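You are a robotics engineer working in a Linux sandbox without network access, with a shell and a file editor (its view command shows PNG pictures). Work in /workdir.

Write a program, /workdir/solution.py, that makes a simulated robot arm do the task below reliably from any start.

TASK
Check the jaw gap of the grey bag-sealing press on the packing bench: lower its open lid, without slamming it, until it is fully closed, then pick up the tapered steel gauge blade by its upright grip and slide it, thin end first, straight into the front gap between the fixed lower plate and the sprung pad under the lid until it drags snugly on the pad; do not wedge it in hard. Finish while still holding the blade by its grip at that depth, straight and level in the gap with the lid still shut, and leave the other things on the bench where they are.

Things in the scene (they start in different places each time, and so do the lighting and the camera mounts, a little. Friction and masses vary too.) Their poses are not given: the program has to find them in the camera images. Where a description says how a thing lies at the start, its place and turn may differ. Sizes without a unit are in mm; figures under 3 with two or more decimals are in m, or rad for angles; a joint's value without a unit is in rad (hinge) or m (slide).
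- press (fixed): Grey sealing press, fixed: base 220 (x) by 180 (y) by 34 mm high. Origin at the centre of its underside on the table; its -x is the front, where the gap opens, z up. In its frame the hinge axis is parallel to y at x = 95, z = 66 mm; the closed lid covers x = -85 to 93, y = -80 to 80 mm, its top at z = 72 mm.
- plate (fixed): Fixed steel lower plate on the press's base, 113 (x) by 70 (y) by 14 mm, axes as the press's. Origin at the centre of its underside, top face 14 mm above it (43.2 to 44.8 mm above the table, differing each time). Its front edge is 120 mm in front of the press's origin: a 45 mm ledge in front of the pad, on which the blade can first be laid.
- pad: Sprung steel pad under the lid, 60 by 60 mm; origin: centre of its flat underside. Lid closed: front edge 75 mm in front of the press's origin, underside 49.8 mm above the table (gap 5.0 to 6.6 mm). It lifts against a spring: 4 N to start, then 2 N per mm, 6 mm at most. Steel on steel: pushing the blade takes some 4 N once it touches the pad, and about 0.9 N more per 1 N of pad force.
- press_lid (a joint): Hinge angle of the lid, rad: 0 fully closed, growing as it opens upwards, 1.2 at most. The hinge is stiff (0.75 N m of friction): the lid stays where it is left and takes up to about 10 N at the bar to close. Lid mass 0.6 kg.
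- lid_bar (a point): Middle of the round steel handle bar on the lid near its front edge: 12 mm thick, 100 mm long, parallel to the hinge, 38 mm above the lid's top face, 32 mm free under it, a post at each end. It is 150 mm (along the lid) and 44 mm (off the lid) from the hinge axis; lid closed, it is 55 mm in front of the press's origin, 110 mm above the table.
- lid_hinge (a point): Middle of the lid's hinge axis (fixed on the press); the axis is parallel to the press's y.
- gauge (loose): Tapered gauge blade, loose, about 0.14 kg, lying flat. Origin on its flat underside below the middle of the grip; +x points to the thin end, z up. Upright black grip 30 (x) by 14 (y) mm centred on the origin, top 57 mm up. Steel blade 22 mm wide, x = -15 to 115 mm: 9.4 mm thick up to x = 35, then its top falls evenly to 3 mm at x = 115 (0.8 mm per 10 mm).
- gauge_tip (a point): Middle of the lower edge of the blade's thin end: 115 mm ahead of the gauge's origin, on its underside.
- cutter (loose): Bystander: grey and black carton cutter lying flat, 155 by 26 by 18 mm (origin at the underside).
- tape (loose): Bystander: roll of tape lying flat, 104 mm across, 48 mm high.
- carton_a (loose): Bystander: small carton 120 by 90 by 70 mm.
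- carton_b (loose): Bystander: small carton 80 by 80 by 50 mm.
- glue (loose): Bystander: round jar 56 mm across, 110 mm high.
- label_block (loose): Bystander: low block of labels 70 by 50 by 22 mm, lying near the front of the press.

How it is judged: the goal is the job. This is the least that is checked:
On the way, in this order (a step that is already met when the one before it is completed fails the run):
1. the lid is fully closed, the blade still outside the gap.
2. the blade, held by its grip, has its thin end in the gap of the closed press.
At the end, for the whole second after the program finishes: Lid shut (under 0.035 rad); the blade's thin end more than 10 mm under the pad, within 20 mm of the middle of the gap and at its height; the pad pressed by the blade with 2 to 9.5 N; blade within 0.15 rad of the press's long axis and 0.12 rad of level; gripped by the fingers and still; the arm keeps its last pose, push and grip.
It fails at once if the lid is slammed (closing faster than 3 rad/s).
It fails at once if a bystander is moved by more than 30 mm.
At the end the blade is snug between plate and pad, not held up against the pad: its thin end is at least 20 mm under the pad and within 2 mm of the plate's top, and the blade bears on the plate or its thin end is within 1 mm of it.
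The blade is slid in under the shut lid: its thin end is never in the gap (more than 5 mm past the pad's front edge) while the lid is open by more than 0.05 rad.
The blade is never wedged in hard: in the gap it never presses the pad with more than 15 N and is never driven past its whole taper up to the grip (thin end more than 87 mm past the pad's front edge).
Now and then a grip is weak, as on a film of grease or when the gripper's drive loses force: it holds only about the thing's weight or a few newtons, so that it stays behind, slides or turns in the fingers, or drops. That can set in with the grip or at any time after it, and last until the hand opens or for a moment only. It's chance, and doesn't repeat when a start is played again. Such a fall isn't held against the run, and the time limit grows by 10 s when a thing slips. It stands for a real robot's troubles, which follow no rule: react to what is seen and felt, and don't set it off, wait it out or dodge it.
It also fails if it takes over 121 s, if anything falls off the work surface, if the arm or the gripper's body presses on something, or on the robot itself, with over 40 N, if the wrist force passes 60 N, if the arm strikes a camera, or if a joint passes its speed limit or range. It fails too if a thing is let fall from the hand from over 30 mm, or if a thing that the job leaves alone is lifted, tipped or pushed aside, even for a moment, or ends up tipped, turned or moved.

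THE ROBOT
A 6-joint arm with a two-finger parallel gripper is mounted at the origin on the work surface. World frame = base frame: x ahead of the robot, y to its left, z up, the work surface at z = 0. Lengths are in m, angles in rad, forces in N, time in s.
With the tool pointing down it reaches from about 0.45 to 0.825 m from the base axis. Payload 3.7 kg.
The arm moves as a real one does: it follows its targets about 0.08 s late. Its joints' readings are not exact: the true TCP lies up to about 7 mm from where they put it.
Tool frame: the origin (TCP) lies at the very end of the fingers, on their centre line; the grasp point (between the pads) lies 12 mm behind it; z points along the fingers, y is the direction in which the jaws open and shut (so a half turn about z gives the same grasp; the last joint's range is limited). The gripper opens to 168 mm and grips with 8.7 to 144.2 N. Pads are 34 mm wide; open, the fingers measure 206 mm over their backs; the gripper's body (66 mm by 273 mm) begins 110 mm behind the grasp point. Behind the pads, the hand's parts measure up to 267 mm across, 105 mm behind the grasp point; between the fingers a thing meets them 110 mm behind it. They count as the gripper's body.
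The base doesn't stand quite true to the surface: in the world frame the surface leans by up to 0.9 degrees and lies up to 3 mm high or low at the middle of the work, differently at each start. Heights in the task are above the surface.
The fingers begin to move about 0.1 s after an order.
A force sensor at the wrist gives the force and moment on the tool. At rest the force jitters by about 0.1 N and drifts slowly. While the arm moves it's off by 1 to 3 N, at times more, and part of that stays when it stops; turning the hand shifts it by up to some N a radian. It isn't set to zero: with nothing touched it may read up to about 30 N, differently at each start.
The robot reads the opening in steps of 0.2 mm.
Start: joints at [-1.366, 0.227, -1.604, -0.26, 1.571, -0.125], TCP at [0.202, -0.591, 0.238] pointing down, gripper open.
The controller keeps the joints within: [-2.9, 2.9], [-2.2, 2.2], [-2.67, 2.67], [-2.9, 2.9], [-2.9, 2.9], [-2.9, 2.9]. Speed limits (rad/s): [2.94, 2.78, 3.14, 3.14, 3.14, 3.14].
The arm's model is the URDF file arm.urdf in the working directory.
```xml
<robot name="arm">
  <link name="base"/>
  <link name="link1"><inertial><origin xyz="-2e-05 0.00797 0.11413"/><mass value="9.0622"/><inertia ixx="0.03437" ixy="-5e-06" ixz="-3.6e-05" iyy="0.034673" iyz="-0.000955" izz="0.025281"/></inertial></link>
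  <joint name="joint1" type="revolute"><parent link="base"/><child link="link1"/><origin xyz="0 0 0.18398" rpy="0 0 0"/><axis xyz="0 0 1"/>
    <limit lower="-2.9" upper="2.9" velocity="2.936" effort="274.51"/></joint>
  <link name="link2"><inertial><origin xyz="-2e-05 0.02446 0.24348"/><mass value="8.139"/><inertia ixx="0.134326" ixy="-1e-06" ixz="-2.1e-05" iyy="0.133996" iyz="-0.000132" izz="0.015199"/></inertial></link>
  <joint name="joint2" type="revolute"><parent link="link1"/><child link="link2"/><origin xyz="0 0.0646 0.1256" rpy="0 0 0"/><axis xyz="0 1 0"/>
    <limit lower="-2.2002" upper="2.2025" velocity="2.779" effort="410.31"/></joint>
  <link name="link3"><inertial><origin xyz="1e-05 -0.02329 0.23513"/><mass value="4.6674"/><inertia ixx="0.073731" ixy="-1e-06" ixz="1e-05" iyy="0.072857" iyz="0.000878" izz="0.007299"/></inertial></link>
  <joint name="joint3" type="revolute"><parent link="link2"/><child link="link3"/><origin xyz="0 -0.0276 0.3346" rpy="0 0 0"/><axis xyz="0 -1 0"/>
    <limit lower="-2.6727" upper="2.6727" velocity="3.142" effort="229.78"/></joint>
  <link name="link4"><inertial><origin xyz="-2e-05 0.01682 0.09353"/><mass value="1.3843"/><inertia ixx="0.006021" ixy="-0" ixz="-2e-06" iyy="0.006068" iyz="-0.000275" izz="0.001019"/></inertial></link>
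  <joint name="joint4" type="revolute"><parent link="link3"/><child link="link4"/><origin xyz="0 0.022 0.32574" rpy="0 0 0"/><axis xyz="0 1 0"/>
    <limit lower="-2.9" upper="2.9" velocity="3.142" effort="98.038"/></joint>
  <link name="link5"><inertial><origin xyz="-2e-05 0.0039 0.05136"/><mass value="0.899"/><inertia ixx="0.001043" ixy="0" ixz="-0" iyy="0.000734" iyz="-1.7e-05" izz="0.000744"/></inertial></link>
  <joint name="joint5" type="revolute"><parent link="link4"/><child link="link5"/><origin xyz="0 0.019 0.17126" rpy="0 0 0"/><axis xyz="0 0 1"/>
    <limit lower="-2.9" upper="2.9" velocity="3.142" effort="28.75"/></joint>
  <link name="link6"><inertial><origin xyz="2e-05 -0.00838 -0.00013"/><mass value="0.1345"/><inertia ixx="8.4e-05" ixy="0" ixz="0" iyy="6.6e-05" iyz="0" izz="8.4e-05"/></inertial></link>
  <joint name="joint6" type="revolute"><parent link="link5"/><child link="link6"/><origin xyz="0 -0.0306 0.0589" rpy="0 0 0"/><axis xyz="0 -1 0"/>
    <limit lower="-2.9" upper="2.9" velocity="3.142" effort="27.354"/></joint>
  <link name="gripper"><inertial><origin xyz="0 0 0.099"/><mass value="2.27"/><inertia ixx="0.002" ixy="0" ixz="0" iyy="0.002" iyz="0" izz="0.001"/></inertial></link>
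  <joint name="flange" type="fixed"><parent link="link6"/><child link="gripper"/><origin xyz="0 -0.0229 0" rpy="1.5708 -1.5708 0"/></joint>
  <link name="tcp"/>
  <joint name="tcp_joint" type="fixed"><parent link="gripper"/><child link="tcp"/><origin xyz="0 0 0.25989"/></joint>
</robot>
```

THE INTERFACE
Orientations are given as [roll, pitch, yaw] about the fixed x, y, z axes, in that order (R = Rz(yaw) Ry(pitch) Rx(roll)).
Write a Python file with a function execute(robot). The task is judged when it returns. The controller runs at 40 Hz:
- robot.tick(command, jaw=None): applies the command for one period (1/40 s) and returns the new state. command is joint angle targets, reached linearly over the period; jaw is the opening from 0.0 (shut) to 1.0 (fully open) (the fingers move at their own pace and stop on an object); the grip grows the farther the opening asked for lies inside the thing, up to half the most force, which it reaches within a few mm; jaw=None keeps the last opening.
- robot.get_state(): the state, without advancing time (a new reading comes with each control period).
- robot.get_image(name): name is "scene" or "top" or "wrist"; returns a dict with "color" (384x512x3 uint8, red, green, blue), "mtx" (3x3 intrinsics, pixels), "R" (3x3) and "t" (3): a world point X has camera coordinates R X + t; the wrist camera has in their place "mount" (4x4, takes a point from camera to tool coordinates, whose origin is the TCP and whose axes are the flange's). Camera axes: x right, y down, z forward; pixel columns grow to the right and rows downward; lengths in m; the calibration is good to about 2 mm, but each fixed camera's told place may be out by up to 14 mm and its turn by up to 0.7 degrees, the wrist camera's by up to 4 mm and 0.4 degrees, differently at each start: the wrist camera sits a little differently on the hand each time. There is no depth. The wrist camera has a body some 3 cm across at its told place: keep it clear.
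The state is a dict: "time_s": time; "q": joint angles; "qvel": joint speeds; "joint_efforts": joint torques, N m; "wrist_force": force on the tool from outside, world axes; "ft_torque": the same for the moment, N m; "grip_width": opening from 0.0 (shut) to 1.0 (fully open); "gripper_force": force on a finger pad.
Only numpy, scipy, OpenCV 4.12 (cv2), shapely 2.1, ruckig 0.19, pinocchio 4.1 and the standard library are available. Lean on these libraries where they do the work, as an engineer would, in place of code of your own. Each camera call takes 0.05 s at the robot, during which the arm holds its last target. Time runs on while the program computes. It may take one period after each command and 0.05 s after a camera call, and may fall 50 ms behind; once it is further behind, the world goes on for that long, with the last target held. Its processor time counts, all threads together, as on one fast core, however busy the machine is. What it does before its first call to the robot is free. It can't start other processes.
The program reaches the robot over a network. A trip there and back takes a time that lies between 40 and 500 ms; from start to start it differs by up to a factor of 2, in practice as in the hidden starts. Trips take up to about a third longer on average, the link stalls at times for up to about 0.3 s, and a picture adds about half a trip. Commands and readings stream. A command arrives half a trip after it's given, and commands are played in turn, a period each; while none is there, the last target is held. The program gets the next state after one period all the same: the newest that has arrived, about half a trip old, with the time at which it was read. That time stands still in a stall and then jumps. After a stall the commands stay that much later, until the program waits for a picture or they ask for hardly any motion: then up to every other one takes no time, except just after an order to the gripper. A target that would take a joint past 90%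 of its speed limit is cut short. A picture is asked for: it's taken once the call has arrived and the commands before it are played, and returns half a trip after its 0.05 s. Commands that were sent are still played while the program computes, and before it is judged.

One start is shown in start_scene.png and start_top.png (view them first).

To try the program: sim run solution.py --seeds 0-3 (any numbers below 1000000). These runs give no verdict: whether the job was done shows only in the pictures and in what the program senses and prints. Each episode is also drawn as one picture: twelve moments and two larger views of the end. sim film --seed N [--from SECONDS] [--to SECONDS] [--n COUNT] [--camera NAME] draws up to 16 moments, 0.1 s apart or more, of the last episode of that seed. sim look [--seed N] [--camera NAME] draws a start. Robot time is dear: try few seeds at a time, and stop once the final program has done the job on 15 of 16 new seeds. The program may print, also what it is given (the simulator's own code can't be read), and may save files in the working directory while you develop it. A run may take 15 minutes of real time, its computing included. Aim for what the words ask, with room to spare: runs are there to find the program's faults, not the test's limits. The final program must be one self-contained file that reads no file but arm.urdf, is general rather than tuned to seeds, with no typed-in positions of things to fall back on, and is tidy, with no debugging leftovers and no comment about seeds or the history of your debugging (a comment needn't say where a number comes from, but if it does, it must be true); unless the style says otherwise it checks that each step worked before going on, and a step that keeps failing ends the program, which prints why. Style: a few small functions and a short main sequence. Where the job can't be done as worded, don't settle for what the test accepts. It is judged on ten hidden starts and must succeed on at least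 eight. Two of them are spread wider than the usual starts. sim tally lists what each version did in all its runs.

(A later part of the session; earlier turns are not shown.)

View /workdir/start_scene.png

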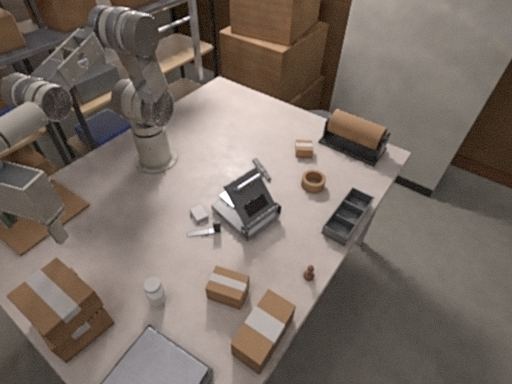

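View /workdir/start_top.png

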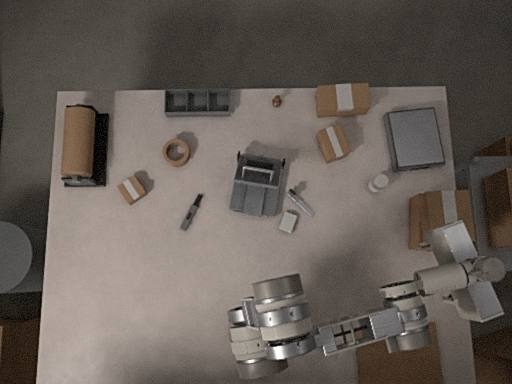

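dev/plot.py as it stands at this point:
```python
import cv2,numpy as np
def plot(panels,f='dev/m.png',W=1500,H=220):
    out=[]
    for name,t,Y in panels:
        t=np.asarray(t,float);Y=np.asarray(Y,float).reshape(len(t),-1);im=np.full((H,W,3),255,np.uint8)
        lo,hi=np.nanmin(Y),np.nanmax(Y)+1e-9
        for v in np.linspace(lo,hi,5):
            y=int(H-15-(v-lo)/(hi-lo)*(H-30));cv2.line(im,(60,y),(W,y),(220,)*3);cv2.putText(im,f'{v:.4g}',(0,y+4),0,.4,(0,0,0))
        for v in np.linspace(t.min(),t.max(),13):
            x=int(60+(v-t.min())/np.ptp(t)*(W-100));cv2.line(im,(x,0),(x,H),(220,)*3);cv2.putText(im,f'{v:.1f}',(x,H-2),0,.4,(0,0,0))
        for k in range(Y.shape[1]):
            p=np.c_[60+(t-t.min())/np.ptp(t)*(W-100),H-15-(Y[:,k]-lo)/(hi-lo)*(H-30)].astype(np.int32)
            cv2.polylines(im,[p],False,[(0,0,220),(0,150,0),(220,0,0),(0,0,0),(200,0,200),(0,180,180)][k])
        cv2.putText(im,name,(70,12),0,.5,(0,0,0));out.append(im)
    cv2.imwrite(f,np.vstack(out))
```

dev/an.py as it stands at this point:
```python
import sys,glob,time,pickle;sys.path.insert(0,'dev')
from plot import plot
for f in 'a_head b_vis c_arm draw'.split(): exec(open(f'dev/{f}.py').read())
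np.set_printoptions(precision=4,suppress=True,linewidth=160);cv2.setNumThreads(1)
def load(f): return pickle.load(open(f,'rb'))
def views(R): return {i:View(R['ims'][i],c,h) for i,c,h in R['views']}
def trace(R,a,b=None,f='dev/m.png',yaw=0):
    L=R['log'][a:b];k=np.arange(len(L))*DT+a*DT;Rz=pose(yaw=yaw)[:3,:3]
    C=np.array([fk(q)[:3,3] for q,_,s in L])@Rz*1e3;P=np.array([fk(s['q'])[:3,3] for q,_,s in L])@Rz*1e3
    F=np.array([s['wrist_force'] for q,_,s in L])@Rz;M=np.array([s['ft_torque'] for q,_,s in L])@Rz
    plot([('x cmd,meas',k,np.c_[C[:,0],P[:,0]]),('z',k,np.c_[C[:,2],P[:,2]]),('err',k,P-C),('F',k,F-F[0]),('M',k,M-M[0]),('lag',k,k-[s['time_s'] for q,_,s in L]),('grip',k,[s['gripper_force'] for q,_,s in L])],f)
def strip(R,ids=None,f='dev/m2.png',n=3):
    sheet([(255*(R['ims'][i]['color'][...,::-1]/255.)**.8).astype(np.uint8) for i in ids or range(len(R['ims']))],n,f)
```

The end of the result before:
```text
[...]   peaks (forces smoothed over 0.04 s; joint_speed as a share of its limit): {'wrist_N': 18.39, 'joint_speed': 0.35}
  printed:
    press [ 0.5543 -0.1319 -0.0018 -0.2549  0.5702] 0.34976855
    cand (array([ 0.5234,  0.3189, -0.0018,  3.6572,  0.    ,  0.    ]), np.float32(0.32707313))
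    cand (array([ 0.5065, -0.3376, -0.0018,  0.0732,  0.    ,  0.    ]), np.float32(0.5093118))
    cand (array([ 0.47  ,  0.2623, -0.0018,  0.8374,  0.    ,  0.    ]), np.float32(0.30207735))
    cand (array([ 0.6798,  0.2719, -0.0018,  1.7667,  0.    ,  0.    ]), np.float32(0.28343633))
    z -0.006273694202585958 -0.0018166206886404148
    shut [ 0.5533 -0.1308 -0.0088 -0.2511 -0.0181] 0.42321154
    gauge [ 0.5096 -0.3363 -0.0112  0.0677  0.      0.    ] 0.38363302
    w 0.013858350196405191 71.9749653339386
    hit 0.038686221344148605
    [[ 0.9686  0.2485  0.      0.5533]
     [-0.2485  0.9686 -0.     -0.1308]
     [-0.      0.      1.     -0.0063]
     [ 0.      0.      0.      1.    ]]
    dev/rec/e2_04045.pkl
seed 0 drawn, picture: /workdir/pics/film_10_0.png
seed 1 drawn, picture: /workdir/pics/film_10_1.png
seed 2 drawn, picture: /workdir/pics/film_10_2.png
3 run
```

```bash
cd /workdir; python3 -c "
exec(open('dev/an.py').read())
from plot import plot
L=[];P=[]
for n,yaw in (('01335',-.29),('04949',.2677),('04045',-.251)):
  R=load(f'dev/rec/e2_{n}.pkl');print(R['marks'],[i['k'] for i in R['ims']]);m={b:a for a,b in R['marks']}
  trace(R,[a for a,b in R['marks'] if b=='touch'][0],None,f'dev/t{n}.png',yaw)
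  L+=[(255*(R['ims'][i]['color'][...,::-1]/255.)**.8).astype(np.uint8)[20:300,120:400] for i in (6,7,8,9,10,11,12,13,15,-1)]
sheet([cv2.resize(i,(310,310)) for i in L],5,'dev/m2.png')
"
```

View /workdir/dev/t01335.png

View /workdir/dev/t04949.png

View /workdir/dev/t04045.png

View /workdir/dev/m2.png

```text
[(218, 'lid'), (462, 'stroke2'), (566, 'creep'), (777, 'up'), (1153, 'close'), (1455, 'touch'), (1613, 'rise'), (1944, 'touch'), (2078, 'rise'), (2236, 'level'), (2367, 'slide'), (2734, 'end')] [0, 117, 217, 437, 884, 974, 1041, 1152, 1193, 1236, 1353, 1441, 1893, 1932, 2189, 2733]
[(205, 'lid'), (455, 'stroke2'), (559, 'creep'), (756, 'up'), (1092, 'close'), (1405, 'touch'), (1591, 'rise'), (1926, 'touch'), (2096, 'rise'), (2254, 'level'), (2431, 'slide'), (2822, 'end')] [0, 123, 204, 430, 855, 922, 992, 1091, 1134, 1177, 1303, 1392, 1873, 1913, 2206, 2821]
[(187, 'lid'), (427, 'stroke2'), (537, 'creep'), (828, 'up'), (1197, 'close'), (1536, 'touch'), (1901, 'rise'), (2289, 'touch'), (2606, 'rise'), (2773, 'level'), (3127, 'slide'), (3540, 'end')] [0, 119, 186, 402, 934, 1012, 1090, 1196, 1239, 1285, 1429, 1522, 2227, 2276, 2716, 3539]
```

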